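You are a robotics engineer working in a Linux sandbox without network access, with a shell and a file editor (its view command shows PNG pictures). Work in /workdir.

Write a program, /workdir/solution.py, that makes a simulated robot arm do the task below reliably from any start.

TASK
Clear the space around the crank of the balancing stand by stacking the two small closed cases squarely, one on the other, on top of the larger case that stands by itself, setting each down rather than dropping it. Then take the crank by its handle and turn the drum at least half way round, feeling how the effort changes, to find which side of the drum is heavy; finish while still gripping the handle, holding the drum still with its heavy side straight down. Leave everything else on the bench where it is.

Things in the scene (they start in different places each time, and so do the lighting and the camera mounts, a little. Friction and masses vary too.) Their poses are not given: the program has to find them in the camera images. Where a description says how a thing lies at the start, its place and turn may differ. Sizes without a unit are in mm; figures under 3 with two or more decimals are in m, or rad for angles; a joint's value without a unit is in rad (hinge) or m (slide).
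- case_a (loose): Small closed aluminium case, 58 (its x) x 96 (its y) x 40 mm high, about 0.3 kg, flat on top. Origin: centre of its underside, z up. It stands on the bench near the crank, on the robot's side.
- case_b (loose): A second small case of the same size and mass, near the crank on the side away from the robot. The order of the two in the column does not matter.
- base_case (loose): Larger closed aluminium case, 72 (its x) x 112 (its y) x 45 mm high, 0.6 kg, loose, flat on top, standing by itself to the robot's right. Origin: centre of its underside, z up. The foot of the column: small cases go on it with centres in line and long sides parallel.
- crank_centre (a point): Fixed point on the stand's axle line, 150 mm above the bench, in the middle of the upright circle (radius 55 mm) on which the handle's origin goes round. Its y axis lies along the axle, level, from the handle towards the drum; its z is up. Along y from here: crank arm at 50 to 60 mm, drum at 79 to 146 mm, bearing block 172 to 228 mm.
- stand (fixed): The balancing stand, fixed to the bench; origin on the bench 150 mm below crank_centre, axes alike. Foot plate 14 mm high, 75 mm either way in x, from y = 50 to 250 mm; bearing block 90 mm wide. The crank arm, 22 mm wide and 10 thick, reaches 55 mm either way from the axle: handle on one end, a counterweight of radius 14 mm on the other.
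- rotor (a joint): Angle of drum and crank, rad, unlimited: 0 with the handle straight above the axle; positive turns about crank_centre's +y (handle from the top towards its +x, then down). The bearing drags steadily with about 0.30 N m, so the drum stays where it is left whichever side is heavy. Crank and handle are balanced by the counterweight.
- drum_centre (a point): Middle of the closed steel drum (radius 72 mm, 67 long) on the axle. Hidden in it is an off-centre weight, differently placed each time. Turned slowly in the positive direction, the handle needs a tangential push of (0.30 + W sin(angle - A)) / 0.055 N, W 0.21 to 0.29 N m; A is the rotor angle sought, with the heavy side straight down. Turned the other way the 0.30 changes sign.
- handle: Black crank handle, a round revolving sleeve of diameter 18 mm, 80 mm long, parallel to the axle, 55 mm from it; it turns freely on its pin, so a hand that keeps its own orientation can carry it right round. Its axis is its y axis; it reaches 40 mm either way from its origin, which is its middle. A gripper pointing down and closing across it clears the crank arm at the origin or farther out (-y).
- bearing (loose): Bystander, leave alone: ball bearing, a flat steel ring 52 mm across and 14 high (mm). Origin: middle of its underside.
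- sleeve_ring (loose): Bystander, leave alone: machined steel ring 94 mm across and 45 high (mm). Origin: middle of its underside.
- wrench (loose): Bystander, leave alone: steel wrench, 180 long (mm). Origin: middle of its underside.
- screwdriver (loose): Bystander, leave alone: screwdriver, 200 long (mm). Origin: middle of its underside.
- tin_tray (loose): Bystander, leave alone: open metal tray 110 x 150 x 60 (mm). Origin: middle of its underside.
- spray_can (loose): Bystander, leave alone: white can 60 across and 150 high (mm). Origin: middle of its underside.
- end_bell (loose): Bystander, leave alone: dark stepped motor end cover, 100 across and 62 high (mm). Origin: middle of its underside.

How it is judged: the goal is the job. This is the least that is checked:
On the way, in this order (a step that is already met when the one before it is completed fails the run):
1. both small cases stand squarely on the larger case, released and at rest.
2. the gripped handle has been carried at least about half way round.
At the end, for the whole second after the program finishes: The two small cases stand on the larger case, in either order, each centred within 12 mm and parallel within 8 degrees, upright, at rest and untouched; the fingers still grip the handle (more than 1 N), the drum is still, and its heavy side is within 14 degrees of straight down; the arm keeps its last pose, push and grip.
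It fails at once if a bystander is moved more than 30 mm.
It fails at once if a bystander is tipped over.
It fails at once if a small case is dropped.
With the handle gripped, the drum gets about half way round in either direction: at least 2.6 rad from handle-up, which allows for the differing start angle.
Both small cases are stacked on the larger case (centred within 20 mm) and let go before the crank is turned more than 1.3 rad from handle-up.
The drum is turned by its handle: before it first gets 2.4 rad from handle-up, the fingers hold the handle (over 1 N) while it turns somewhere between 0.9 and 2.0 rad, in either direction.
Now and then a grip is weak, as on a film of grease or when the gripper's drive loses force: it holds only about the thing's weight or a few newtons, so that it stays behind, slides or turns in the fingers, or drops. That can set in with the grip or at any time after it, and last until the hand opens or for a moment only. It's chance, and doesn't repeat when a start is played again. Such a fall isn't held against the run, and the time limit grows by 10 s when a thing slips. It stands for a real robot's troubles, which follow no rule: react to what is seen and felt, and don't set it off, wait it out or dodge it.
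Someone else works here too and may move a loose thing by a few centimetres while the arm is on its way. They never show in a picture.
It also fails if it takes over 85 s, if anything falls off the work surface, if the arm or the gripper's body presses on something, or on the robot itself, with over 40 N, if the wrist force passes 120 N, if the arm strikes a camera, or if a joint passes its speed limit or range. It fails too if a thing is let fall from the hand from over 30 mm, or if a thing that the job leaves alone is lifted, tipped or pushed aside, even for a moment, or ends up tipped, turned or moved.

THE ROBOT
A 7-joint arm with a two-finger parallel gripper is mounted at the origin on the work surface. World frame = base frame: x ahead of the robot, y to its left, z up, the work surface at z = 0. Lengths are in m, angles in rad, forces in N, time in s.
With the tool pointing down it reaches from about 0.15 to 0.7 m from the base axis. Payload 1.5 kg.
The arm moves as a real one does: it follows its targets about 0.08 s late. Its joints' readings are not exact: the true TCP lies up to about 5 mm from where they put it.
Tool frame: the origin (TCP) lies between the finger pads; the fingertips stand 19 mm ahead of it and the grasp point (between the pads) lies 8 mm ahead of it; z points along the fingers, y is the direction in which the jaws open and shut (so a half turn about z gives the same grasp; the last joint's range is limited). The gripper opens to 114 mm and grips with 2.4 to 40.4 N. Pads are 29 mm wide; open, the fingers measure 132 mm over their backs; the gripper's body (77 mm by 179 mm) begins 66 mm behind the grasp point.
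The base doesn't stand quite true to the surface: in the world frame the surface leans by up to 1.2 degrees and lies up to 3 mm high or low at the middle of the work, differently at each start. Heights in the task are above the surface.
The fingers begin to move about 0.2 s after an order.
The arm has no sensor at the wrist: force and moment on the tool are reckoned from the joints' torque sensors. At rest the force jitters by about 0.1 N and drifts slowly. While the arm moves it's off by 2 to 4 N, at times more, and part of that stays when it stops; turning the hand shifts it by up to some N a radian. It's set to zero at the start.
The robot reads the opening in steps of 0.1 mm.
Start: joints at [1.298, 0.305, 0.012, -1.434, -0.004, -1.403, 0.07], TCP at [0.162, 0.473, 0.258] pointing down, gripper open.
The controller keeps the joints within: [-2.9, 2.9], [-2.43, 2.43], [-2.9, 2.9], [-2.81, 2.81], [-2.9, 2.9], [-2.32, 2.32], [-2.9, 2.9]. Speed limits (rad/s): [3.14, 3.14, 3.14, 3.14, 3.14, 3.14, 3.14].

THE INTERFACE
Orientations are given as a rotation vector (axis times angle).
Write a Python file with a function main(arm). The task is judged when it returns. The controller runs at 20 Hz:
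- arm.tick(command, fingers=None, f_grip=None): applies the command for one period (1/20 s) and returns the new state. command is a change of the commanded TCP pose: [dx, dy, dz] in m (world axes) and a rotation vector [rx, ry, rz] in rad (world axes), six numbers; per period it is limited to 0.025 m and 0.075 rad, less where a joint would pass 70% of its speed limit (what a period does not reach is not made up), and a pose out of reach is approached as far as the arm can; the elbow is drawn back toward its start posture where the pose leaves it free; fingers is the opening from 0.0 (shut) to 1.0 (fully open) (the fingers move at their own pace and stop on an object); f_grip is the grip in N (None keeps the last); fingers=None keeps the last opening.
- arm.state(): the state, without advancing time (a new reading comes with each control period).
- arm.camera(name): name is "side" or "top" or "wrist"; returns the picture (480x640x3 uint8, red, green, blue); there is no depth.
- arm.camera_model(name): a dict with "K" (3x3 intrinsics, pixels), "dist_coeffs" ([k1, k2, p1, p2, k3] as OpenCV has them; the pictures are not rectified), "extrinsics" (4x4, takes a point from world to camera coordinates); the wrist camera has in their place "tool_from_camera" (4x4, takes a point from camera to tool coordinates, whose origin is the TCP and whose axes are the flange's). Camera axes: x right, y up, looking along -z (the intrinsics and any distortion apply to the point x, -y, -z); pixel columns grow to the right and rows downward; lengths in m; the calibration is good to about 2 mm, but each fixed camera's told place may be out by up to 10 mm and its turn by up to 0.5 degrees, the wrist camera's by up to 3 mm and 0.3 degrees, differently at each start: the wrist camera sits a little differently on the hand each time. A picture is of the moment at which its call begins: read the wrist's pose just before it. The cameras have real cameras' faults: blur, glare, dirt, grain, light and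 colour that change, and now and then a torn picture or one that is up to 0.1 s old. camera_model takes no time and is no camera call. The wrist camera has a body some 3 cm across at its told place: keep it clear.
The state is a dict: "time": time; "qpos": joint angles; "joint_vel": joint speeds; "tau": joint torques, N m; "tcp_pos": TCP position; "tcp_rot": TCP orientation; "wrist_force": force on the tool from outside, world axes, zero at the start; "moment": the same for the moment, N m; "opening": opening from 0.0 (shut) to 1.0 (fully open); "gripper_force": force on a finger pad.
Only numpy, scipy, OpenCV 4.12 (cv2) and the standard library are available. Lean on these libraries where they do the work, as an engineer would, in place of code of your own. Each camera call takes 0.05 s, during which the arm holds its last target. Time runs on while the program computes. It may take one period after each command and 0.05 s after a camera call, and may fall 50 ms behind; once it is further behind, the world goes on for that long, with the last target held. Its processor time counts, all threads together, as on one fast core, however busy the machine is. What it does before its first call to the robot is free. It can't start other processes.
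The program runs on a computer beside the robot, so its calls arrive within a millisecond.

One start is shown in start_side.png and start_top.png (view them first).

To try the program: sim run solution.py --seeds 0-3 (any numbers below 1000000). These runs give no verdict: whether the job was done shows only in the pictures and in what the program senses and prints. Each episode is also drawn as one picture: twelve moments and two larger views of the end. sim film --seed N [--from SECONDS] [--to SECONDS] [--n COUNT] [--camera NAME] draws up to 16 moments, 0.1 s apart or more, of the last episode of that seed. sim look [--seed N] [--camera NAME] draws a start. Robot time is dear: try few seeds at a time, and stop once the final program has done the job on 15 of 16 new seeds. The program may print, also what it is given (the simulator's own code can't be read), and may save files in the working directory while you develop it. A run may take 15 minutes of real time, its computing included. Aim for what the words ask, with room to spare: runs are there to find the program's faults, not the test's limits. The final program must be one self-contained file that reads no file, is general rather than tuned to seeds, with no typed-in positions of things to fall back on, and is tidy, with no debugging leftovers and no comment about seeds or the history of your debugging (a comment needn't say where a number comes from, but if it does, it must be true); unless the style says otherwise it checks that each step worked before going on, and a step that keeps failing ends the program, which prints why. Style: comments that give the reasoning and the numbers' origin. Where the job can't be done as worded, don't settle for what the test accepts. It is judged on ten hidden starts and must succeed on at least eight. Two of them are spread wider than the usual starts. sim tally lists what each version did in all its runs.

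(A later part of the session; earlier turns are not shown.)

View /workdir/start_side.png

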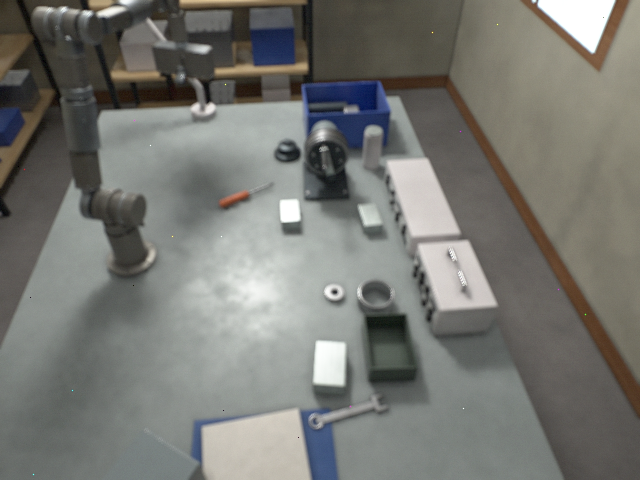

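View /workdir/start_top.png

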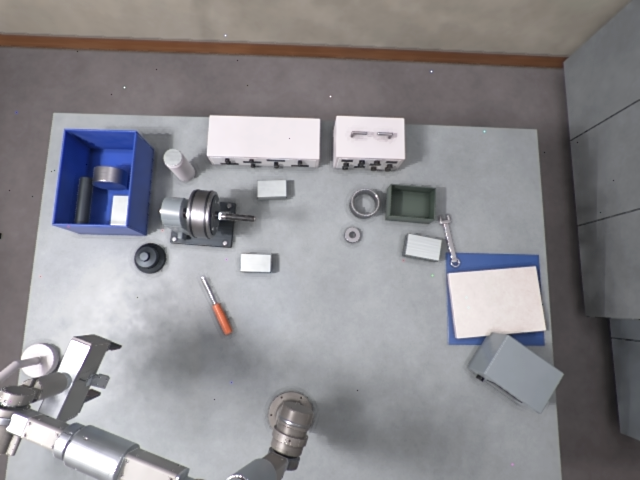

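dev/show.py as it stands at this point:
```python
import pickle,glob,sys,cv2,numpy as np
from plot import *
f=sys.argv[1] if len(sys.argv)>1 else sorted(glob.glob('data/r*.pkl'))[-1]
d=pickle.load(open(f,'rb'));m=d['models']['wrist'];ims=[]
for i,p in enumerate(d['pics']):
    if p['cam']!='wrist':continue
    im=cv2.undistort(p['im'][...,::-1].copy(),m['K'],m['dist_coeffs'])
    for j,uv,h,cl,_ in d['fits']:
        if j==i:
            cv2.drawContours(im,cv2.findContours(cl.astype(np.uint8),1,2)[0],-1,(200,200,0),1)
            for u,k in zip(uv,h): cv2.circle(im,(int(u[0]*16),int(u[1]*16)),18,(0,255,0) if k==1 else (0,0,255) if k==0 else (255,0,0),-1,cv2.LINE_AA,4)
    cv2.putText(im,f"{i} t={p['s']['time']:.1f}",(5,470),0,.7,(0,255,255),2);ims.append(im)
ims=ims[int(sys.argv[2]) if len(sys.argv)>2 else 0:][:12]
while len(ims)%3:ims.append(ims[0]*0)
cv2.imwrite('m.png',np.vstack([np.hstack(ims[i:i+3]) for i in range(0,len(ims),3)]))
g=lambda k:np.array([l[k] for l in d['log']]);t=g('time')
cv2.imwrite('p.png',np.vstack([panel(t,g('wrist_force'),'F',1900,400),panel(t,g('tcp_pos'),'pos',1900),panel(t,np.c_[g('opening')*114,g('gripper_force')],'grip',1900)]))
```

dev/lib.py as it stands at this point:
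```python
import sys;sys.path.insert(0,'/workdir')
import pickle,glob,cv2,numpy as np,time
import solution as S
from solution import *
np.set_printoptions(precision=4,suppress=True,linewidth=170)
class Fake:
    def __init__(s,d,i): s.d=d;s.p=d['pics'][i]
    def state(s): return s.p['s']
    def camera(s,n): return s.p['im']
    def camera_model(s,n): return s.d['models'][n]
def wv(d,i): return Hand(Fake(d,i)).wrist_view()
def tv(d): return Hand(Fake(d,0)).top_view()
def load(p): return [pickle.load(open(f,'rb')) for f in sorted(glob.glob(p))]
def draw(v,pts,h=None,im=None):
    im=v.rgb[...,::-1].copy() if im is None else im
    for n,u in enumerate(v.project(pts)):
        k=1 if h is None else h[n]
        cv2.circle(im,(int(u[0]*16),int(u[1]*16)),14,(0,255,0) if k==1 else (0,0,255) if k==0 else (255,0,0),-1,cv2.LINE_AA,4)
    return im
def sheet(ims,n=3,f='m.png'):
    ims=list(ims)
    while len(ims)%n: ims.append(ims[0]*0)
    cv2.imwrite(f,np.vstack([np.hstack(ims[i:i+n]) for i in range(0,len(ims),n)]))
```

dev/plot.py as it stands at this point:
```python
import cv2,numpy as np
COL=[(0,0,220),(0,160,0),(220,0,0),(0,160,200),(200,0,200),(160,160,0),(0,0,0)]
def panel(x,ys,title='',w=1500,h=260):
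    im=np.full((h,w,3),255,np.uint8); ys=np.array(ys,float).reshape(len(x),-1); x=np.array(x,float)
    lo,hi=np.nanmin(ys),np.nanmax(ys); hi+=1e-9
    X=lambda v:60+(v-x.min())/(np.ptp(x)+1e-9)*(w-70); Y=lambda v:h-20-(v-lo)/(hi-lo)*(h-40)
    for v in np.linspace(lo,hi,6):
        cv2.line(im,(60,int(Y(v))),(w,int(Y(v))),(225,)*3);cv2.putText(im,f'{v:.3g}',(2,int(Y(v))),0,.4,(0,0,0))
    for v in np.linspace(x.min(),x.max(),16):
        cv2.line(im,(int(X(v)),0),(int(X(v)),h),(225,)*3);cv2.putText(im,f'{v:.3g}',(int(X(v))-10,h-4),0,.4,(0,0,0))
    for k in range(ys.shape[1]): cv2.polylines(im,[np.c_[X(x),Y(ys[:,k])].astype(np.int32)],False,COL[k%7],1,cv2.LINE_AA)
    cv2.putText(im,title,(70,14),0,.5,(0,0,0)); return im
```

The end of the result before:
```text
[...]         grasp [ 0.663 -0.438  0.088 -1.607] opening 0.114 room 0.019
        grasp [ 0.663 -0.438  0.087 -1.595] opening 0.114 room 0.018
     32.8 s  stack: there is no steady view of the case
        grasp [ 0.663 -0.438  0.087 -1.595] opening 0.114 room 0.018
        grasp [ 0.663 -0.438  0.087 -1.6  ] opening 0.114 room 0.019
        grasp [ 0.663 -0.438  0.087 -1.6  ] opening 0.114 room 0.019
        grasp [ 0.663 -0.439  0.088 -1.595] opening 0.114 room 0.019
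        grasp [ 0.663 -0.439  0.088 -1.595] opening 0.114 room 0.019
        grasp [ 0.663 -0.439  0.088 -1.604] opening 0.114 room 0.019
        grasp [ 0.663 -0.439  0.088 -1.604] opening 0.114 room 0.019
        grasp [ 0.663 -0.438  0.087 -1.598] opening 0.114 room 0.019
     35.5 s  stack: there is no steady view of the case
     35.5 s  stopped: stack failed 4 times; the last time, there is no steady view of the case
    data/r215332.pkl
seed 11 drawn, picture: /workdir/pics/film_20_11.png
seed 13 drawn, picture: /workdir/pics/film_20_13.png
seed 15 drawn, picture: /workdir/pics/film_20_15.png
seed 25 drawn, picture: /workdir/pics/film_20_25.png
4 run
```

```bash
cd /workdir; python3 dev/show.py data/r215380.pkl; cp m.png m11.png; cp p.png p11.png; python3 dev/show.py data/r215332.pkl
```

View /workdir/m.png

View /workdir/m11.png

View /workdir/pics/film_20_15.png

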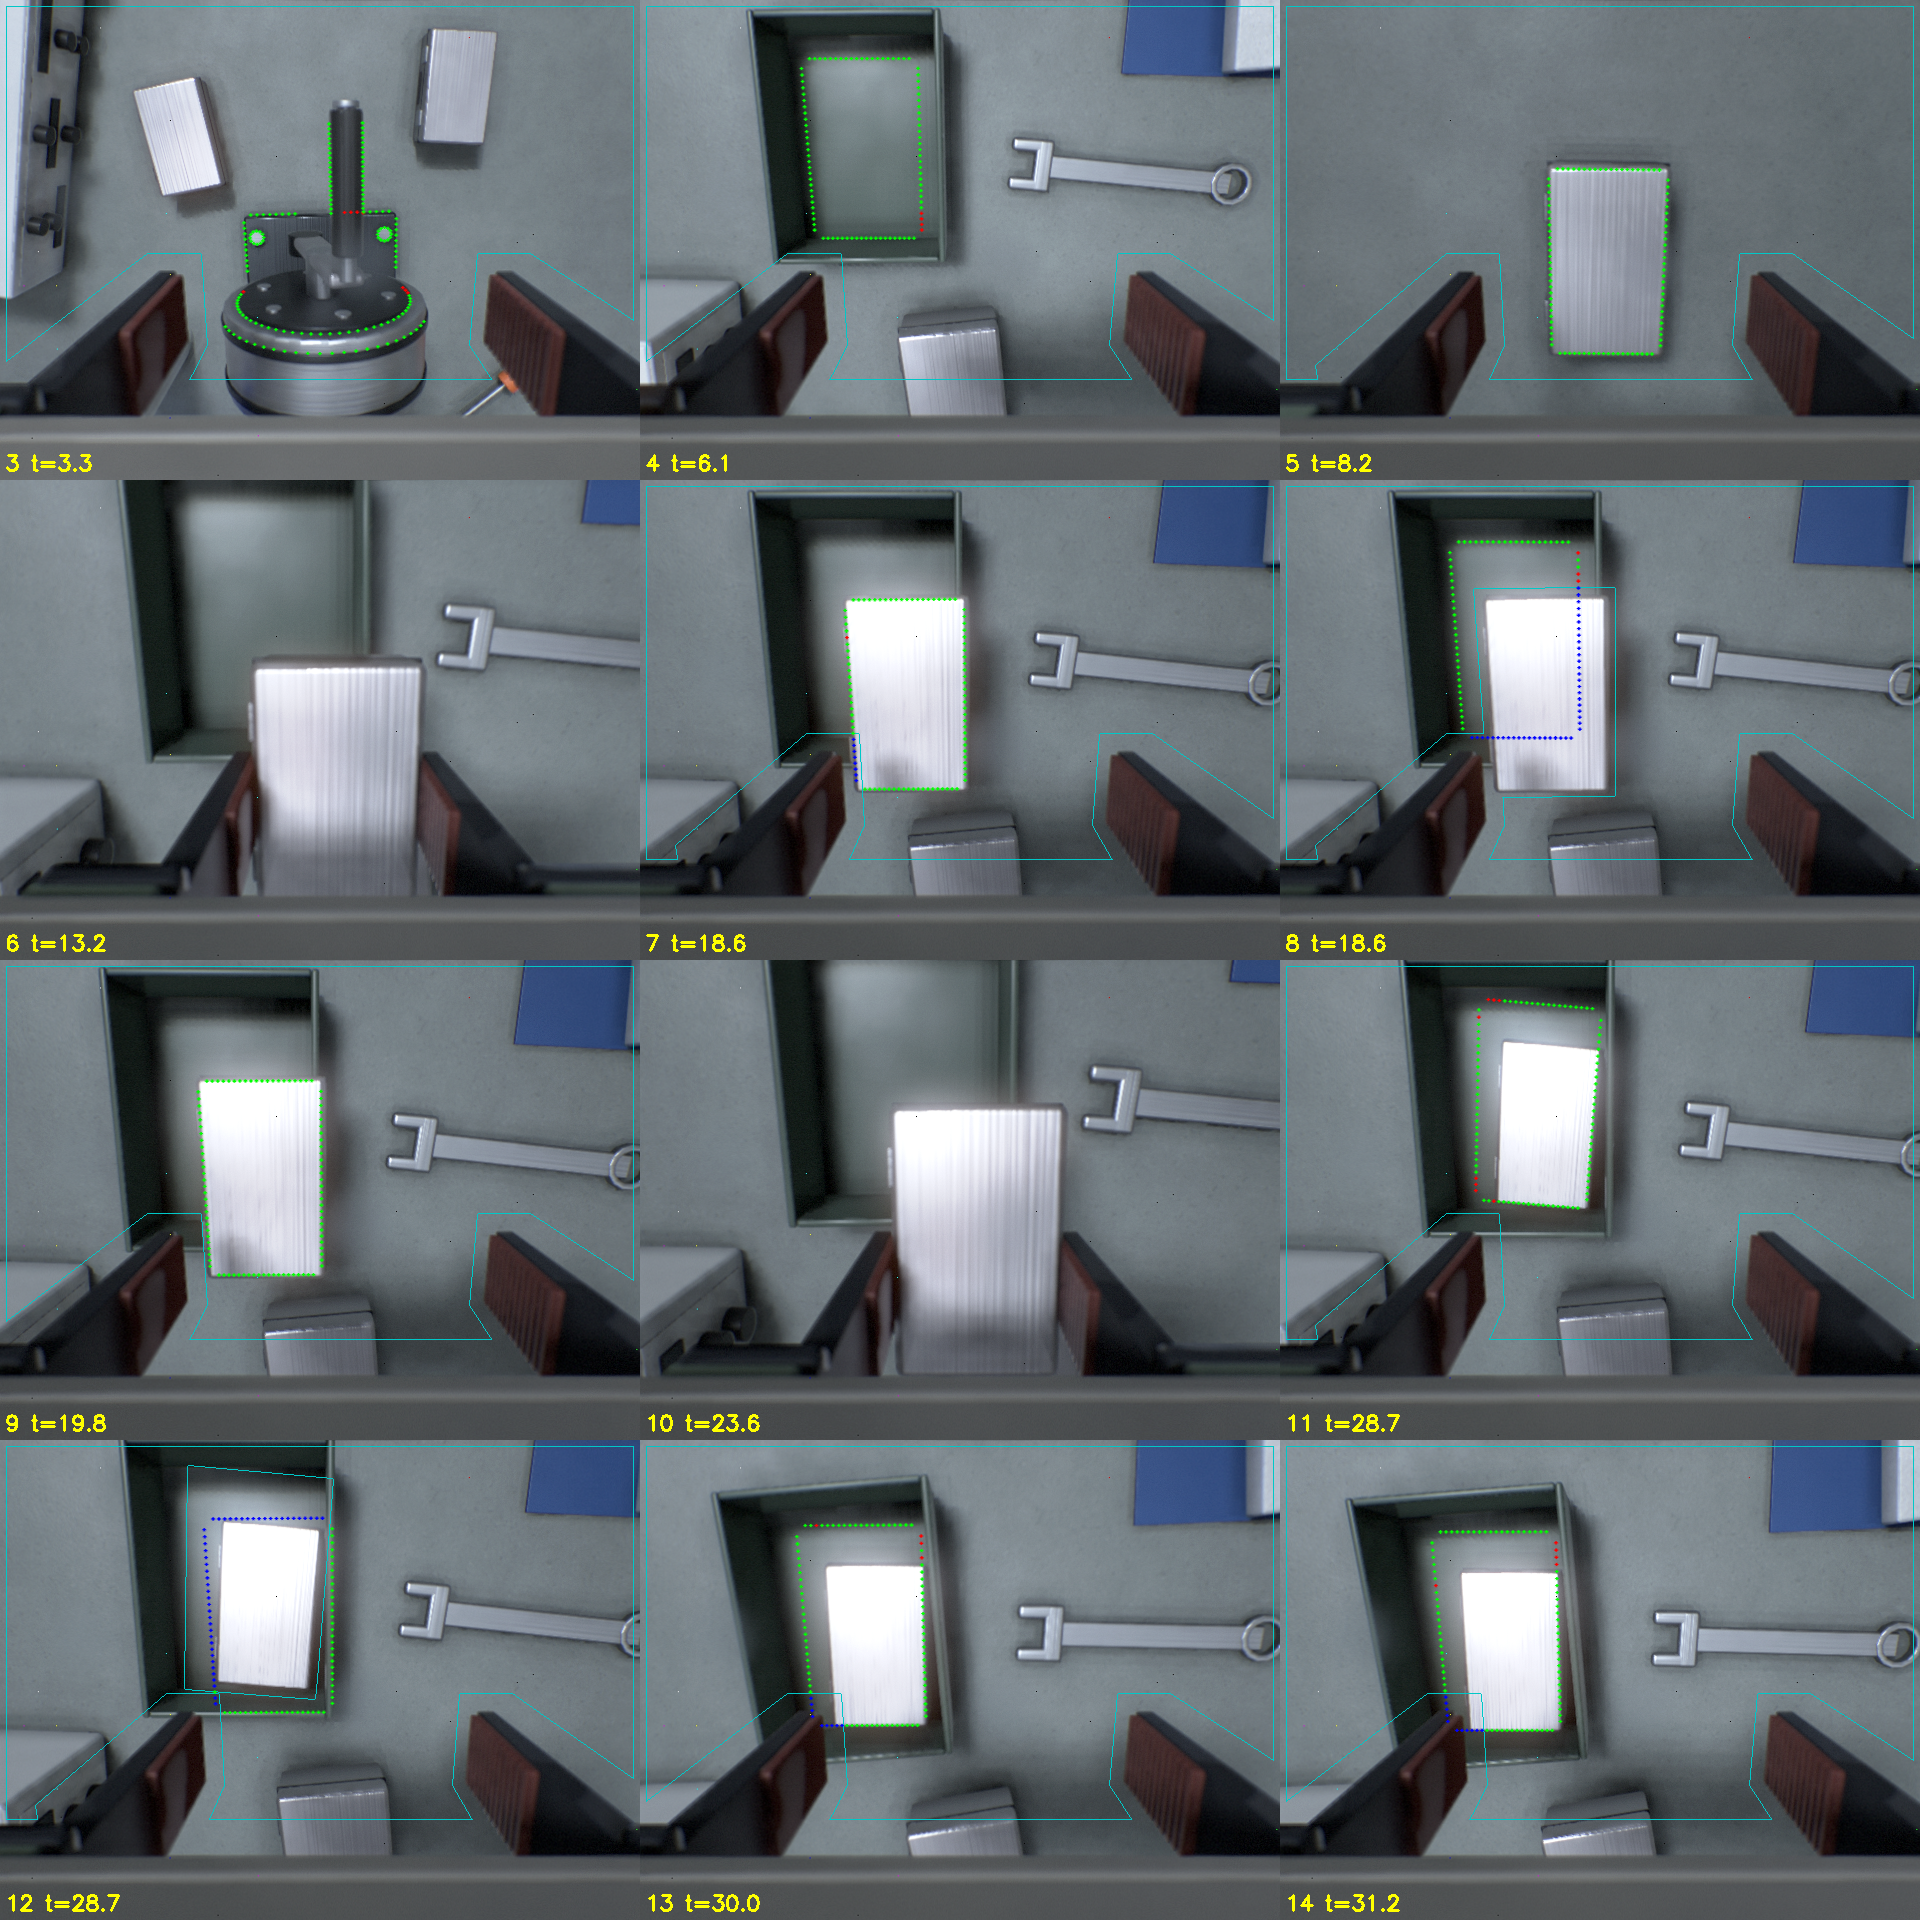

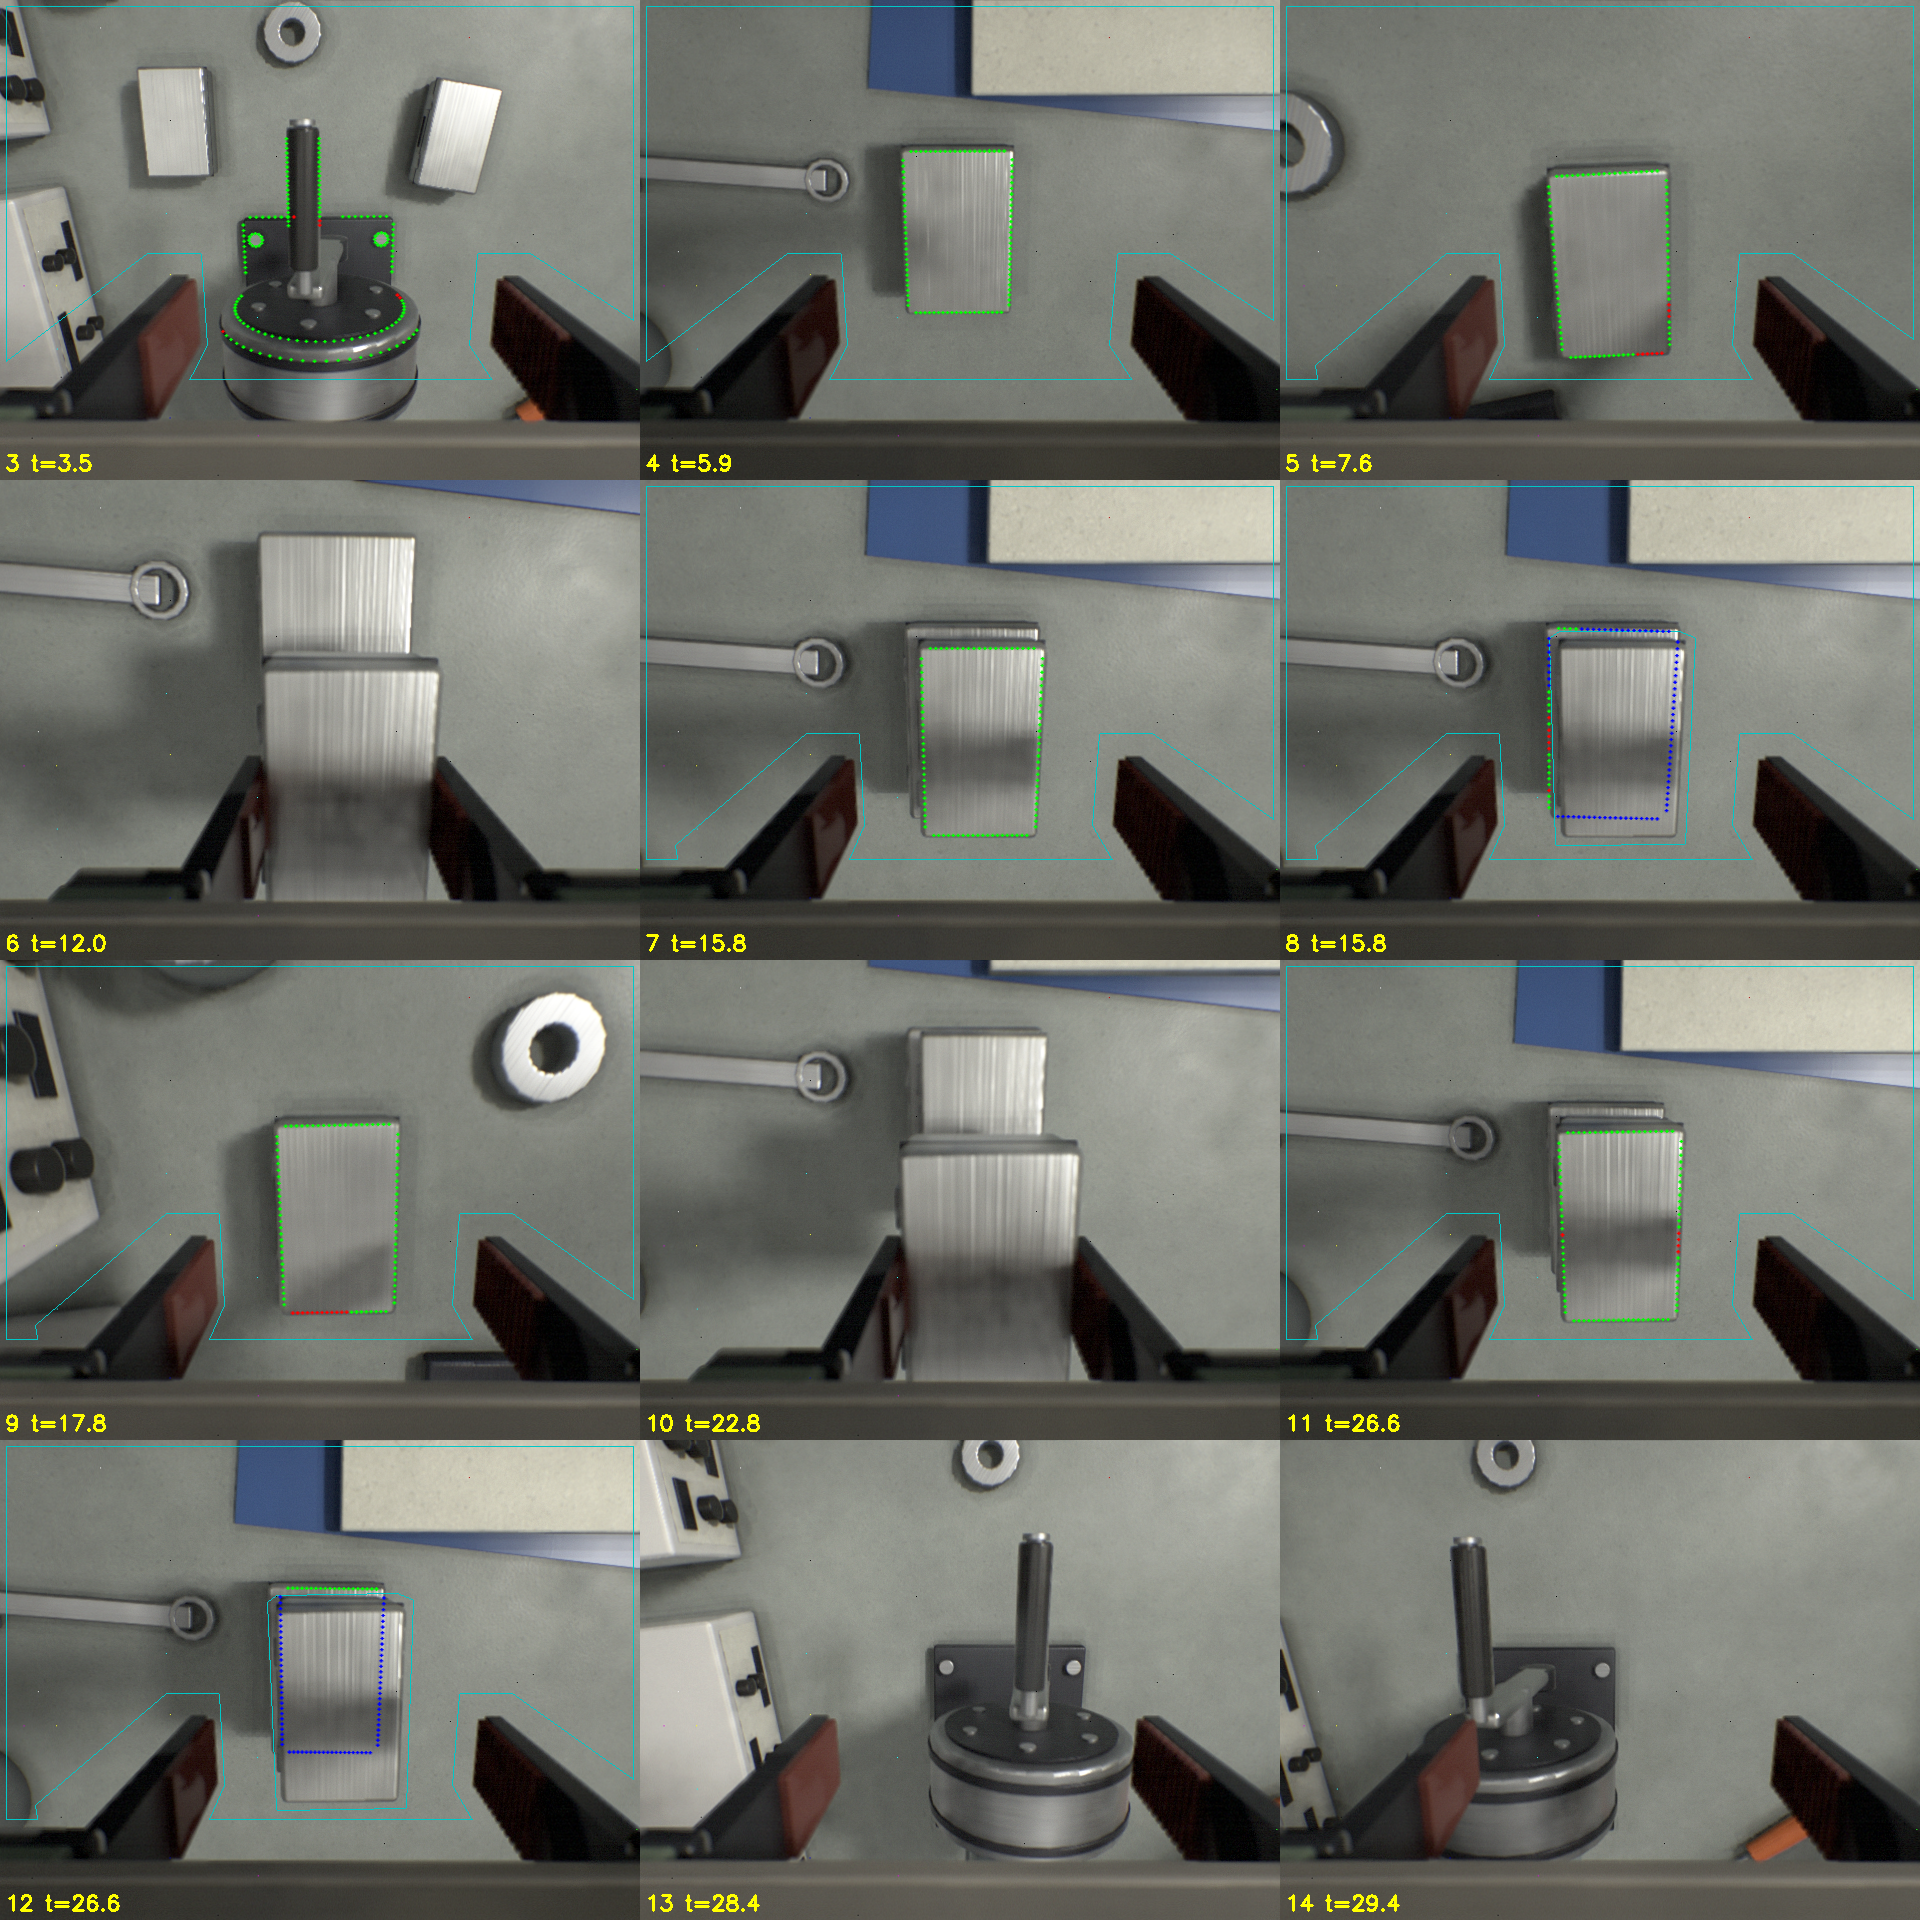

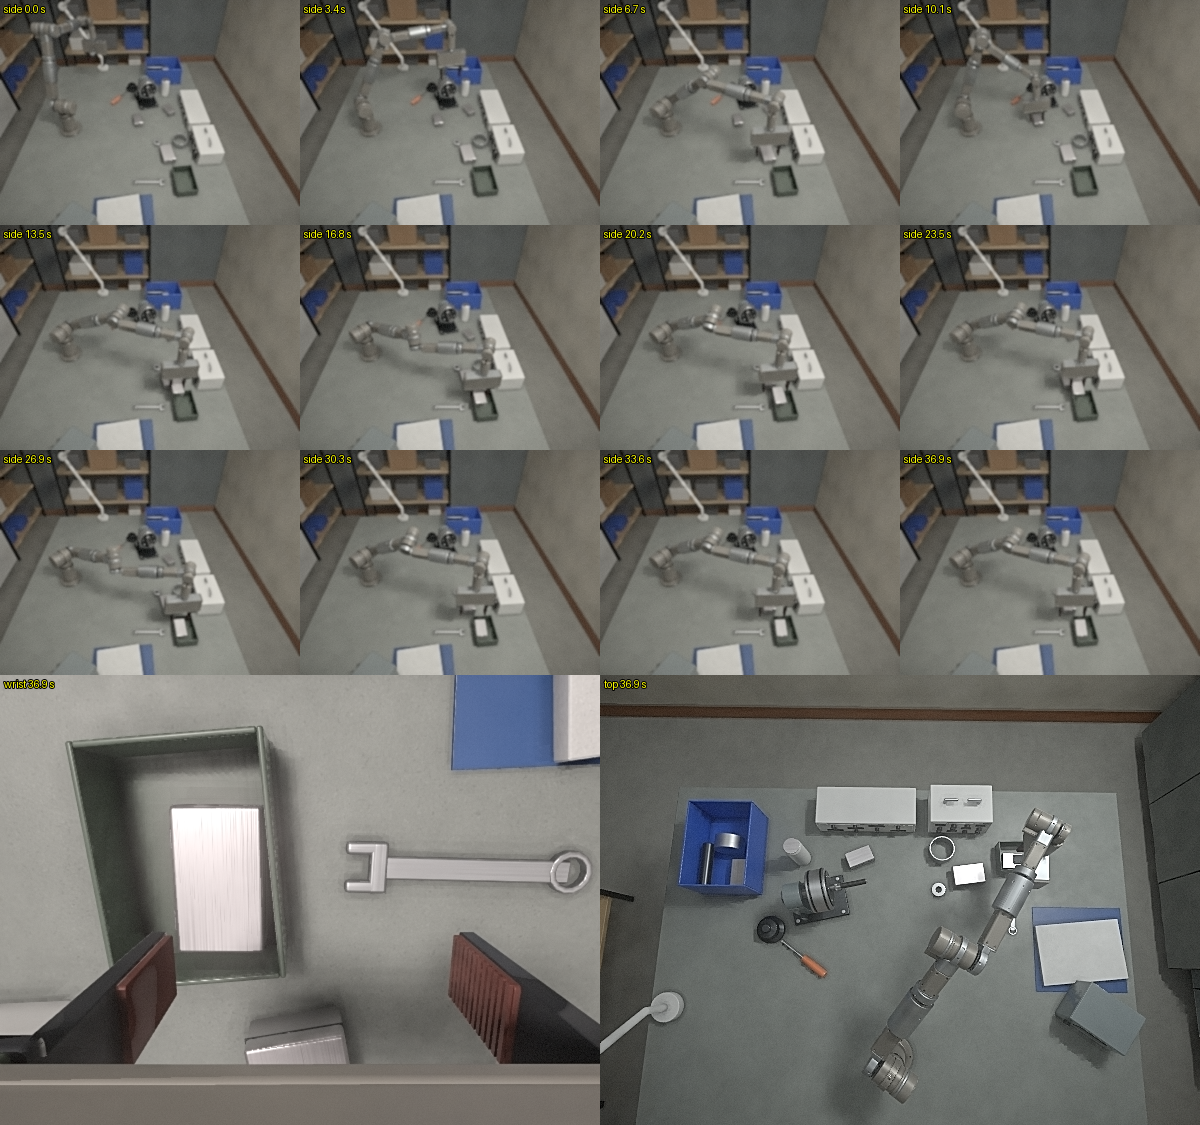

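```bash
cd /workdir; cat > dev/t5.py <<'E'
from lib import *
from plot import panel
def feat(v,p):
    t=np.linspace(-.45,.45,7)
    def sides(m): 
        o=[]
        for s in (-1,1):
            o.append(np.c_[np.full(7,s*(LARGE[0]/2+m)),t*LARGE[1],0*t]);o.append(np.c_[t*LARGE[0],np.full(7,s*(LARGE[1]/2+m)),0*t])
        return np.array(o)
    near=np.median(v.sample(v.grey,v.project(to_world(p,np.concatenate([sides(.006),sides(.012)],1)))),1)
    a=np.linspace(0,6.28,40);far=np.c_[.12*np.cos(a),.12*np.sin(a),0*a]
    uv=v.project(to_world(p,far))[None];f=v.sample(v.grey,uv)[v.sample(v.clear,uv)>.9]
    return np.sort(near/np.median(f)).round(2)
m=load('data/s*')[1]['models']['top'];A=[];B=[]
for s in range(1,61):
    v=View(cv2.imread(f'looks/top_{s}.png')[...,::-1].copy(),m,m['extrinsics'])
    f=search_cases(v,LARGE,np.array([.5,-.27]),.045,.29,ALL_YAWS,.0035,3)
    for k,(p,sc) in enumerate(f[:2]):
        if k==0 or sc>.55: print(s,k,p.round(2),round(sc,2),feat(v,p),round(greenness(v,p),2))
for f,g in (('215332',[0.698,-0.44,0.05,0.038]),('215380',[0.451,-0.408,0.042,0.113]),('215410',[0.546,-0.221,0.044,0.256]),('215367',[0.546,-0.248,0.045,0.049])):
    d=load(f'data/r{f}*')[0];v=wv(d,5 if f=='215410' else 4);print(f,feat(v,np.array(g)))
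P=[]
for f,T in (('215380',56.2),('215410',63.7),('215367',59.6)):
    d=load(f'data/r{f}*')[0];g=lambda k:np.array([l[k] for l in d['log']]);t=g('time');c=np.cumsum(g('cmd')[:,:3],0);k=(t>T-3)&(t<T+1.2);p=g('tcp_pos')
    i=np.nonzero(g('gripper_force')<1)[0];i=i[t[i]<T][-1]
    P+=[panel(t[k],g('wrist_force')[k],'F',1200,200),panel(t[k],((c-p)[k]-(c-p)[i])*1e3,'cmd-meas',1200,200)]
    print(g('gripper_force')[(t>T-12)&(t<T)].min())
cv2.imwrite('p.png',np.vstack(P))
E
python3 dev/t5.py
```

View /workdir/p.png

```text
1 0 [ 0.57 -0.35  0.04  0.17] 0.82 [0.65 0.68 0.83 0.84] -0.01
2 0 [ 0.48 -0.16  0.04  0.38] 0.79 [0.52 0.63 0.88 0.95] -0.01
3 0 [ 0.49 -0.24  0.04  0.8 ] 0.77 [0.54 0.77 0.93 0.93] 0.0
4 0 [ 0.47 -0.32  0.04  0.17] 0.82 [0.57 0.78 0.89 0.93] -0.01
5 0 [ 0.62 -0.24  0.04  0.17] 0.77 [0.64 0.84 0.86 0.87] -0.01
6 0 [ 0.54 -0.22  0.04  0.45] 0.79 [0.57 0.66 0.87 0.97] 0.01
7 0 [ 0.42 -0.35  0.04 -0.38] 0.76 [0.47 0.64 0.81 0.93] -0.0
8 0 [ 0.41 -0.28  0.04 -0.38] 0.83 [0.49 0.85 0.89 0.95] -0.0
9 0 [ 0.53 -0.23  0.04  0.66] 0.7 [0.69 0.85 0.89 0.97] -0.01
10 0 [ 0.62 -0.18  0.04  0.73] 0.78 [0.68 0.89 0.9  0.91] -0.0
11 0 [ 0.46 -0.44  0.04  0.1 ] 0.46 [0.64 0.83 0.98 1.05] 0.01
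12 0 [ 0.46 -0.36  0.04  0.24] 0.7 [0.59 0.93 0.95 1.1 ] -0.01
12 1 [ 0.69 -0.36  0.04  0.03] 0.58 [0.29 0.36 0.45 0.51] 0.03
13 0 [ 0.58 -0.21  0.04  0.24] 0.7 [0.68 0.69 0.93 0.93] 0.01
14 0 [ 0.4  -0.24  0.04 -0.24] 0.76 [0.5  0.73 0.83 0.84] -0.0
15 0 [ 0.71 -0.46  0.04  0.03] 0.71 [0.46 0.47 0.47 0.6 ] 0.02
15 1 [ 0.65 -0.29  0.04  0.1 ] 0.63 [0.6  0.65 0.98 0.99] -0.0
16 0 [ 0.4  -0.38  0.04  0.17] 0.71 [0.57 0.93 0.96 1.06] 0.0
16 1 [ 0.71 -0.38  0.04  0.1 ] 0.57 [0.28 0.4  0.41 0.59] 0.06
17 0 [ 0.37 -0.34  0.04 -0.94] 0.78 [0.7  0.84 0.86 0.89] -0.0
18 0 [ 0.69 -0.23  0.04 -0.1 ] 0.53 [0.67 0.78 0.92 0.94] 0.01
19 0 [ 0.41 -0.39  0.04 -0.52] 0.74 [0.58 0.62 1.14 1.15] -0.01
19 1 [ 0.7  -0.4   0.04  0.1 ] 0.6 [0.29 0.4  0.53 0.6 ] 0.05
20 0 [ 0.6  -0.29  0.04  0.17] 0.74 [0.47 0.59 0.72 0.89] -0.01
21 0 [ 0.54 -0.27  0.04  0.38] 0.76 [0.51 0.77 0.95 0.97] 0.0
22 0 [ 0.5  -0.31  0.04  0.31] 0.7 [0.6  0.62 0.75 0.8 ] -0.01
22 1 [ 0.71 -0.41  0.04 -0.03] 0.56 [0.36 0.42 0.5  0.71] 0.07
23 0 [ 0.44 -0.23  0.04 -0.24] 0.79 [0.58 0.89 0.95 1.04] -0.01
23 1 [ 0.67 -0.42  0.04  0.03] 0.65 [0.37 0.38 0.39 0.44] 0.03
24 0 [ 0.49 -0.36  0.04 -0.17] 0.76 [0.61 0.8  0.89 0.91] -0.01
25 0 [ 0.58 -0.26  0.04  0.1 ] 0.8 [0.53 0.57 0.96 0.98] 0.0
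26 0 [ 0.57 -0.29  0.04  0.17] 0.84 [0.58 0.76 0.9  0.92] -0.0
27 0 [ 0.63 -0.35  0.04 -0.03] 0.81 [0.5  0.6  0.9  0.96] -0.0
28 0 [ 0.47 -0.3   0.04  0.03] 0.81 [0.45 0.5  0.96 0.97] 0.0
28 1 [ 0.69 -0.44  0.04  0.17] 0.77 [0.37 0.37 0.37 0.39] 0.03
29 0 [ 0.55 -0.24  0.04 -0.17] 0.66 [0.59 0.61 0.95 0.95] -0.01
30 0 [ 0.59 -0.35  0.04  0.45] 0.74 [0.51 0.89 0.91 1.01] 0.0
30 1 [ 0.71 -0.49  0.04 -0.24] 0.7 [0.26 0.34 0.4  0.5 ] 0.06
31 0 [ 0.41 -0.32  0.04 -0.24] 0.81 [0.55 0.58 0.91 0.94] -0.0
32 0 [ 0.53 -0.19  0.04  0.03] 0.76 [0.61 0.79 0.93 0.94] -0.02
33 0 [ 0.39 -0.38  0.04 -0.24] 0.79 [0.58 0.75 0.85 0.88] -0.01
33 1 [ 0.72 -0.45  0.04  0.1 ] 0.64 [0.35 0.38 0.4  0.45] 0.12
34 0 [ 0.48 -0.41  0.04  0.03] 0.79 [0.41 0.52 0.95 0.97] -0.0
35 0 [ 0.6  -0.2   0.04  0.73] 0.77 [0.57 0.73 0.77 0.92] -0.0
36 0 [ 0.53 -0.21  0.04  0.17] 0.77 [0.51 0.76 0.97 1.03] -0.01
37 0 [ 0.39 -0.3   0.04 -0.52] 0.75 [0.63 0.65 0.88 0.88] -0.0
38 0 [ 0.53 -0.33  0.04  0.1 ] 0.8 [0.47 0.52 1.03 1.07] 0.01
38 1 [ 0.71 -0.37  0.04  0.17] 0.77 [0.35 0.38 0.38 0.41] 0.03
39 0 [ 0.38 -0.33  0.04 -0.1 ] 0.8 [0.81 0.94 0.99 1.07] -0.01
39 1 [ 0.71 -0.3   0.04  0.17] 0.59 [0.46 0.55 0.61 0.77] 0.02
40 0 [ 0.43 -0.24  0.04  0.24] 0.79 [0.6  0.91 0.93 0.94] -0.0
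41 0 [ 0.46 -0.34  0.04  0.59] 0.79 [0.6  0.68 0.9  0.94] -0.01
41 1 [ 0.72 -0.44  0.04  0.17] 0.58 [0.48 0.51 0.52 0.57] 0.04
42 0 [ 0.43 -0.27  0.04 -0.59] 0.82 [0.48 0.9  0.9  1.  ] -0.01
43 0 [ 0.59 -0.23  0.04  0.03] 0.74 [0.6  0.63 0.82 0.84] 0.0
44 0 [ 0.54 -0.22  0.04  0.03] 0.73 [0.62 0.62 0.94 0.95] 0.0
45 0 [ 0.51 -0.25  0.04  0.1 ] 0.69 [0.75 0.75 0.8  0.81] 0.01
46 0 [ 0.52 -0.32  0.04 -0.03] 0.81 [0.55 0.82 0.85 0.87] -0.0
47 0 [ 0.46 -0.23  0.04  0.03] 0.76 [0.58 0.62 0.8  0.95] -0.0
48 0 [ 0.64 -0.22  0.04  0.38] 0.7 [0.51 0.6  0.85 0.91] -0.01
49 0 [ 0.41 -0.28  0.04 -0.31] 0.74 [0.53 0.6  0.94 0.95] -0.0
49 1 [ 0.7  -0.46  0.04 -0.03] 0.55 [0.27 0.38 0.41 0.61] 0.05
50 0 [ 0.59 -0.33  0.04  0.24] 0.72 [0.48 0.53 0.9  0.98] 0.0
50 1 [ 0.75 -0.42  0.04 -0.17] 0.55 [0.3  0.4  0.47 0.47] 0.08
51 0 [ 0.46 -0.3   0.04  0.31] 0.79 [0.63 0.87 0.9  0.92] -0.01
52 0 [ 0.39 -0.28  0.04 -0.31] 0.8 [0.47 0.82 0.93 1.05] -0.0
52 1 [ 0.72 -0.34  0.04 -0.17] 0.56 [0.24 0.29 0.41 0.52] 0.11
53 0 [ 0.74 -0.41  0.04 -0.17] 0.71 [0.31 0.46 0.47 0.53] 0.03
53 1 [ 0.67 -0.27  0.04  0.52] 0.66 [0.79 0.82 1.02 1.02] 0.0
54 0 [ 0.57 -0.38  0.04  0.1 ] 0.71 [0.51 0.78 0.9  0.91] 0.0
54 1 [ 0.7  -0.36  0.04  0.17] 0.6 [0.32 0.41 0.45 0.47] 0.07
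55 0 [ 0.54 -0.31  0.04  0.31] 0.82 [0.67 0.75 0.87 0.87] -0.0
56 0 [ 0.69 -0.22  0.04  0.31] 0.66 [0.58 0.8  0.87 0.87] -0.01
56 1 [ 0.71 -0.39  0.04  0.17] 0.61 [0.45 0.46 0.49 0.51] 0.1
57 0 [ 0.64 -0.26  0.04 -0.03] 0.77 [0.67 0.7  0.84 0.91] -0.0
58 0 [ 0.67 -0.28  0.04 -0.17] 0.77 [0.68 0.81 0.99 0.99] 0.0
59 0 [ 0.48 -0.19  0.04 -0.17] 0.76 [0.58 0.62 0.96 0.98] -0.0
60 0 [ 0.42 -0.37  0.04 -0.59] 0.75 [0.61 0.7  1.05 1.05] -0.01
215332 [0.16 0.25 0.51 0.67]
215380 [0.54 0.87 0.98 1.03]
215410 [0.63 0.99 1.   1.14]
215367 [0.56 0.91 1.01 1.01]
39.999518394470215
39.99663054943085
39.999589920043945
```

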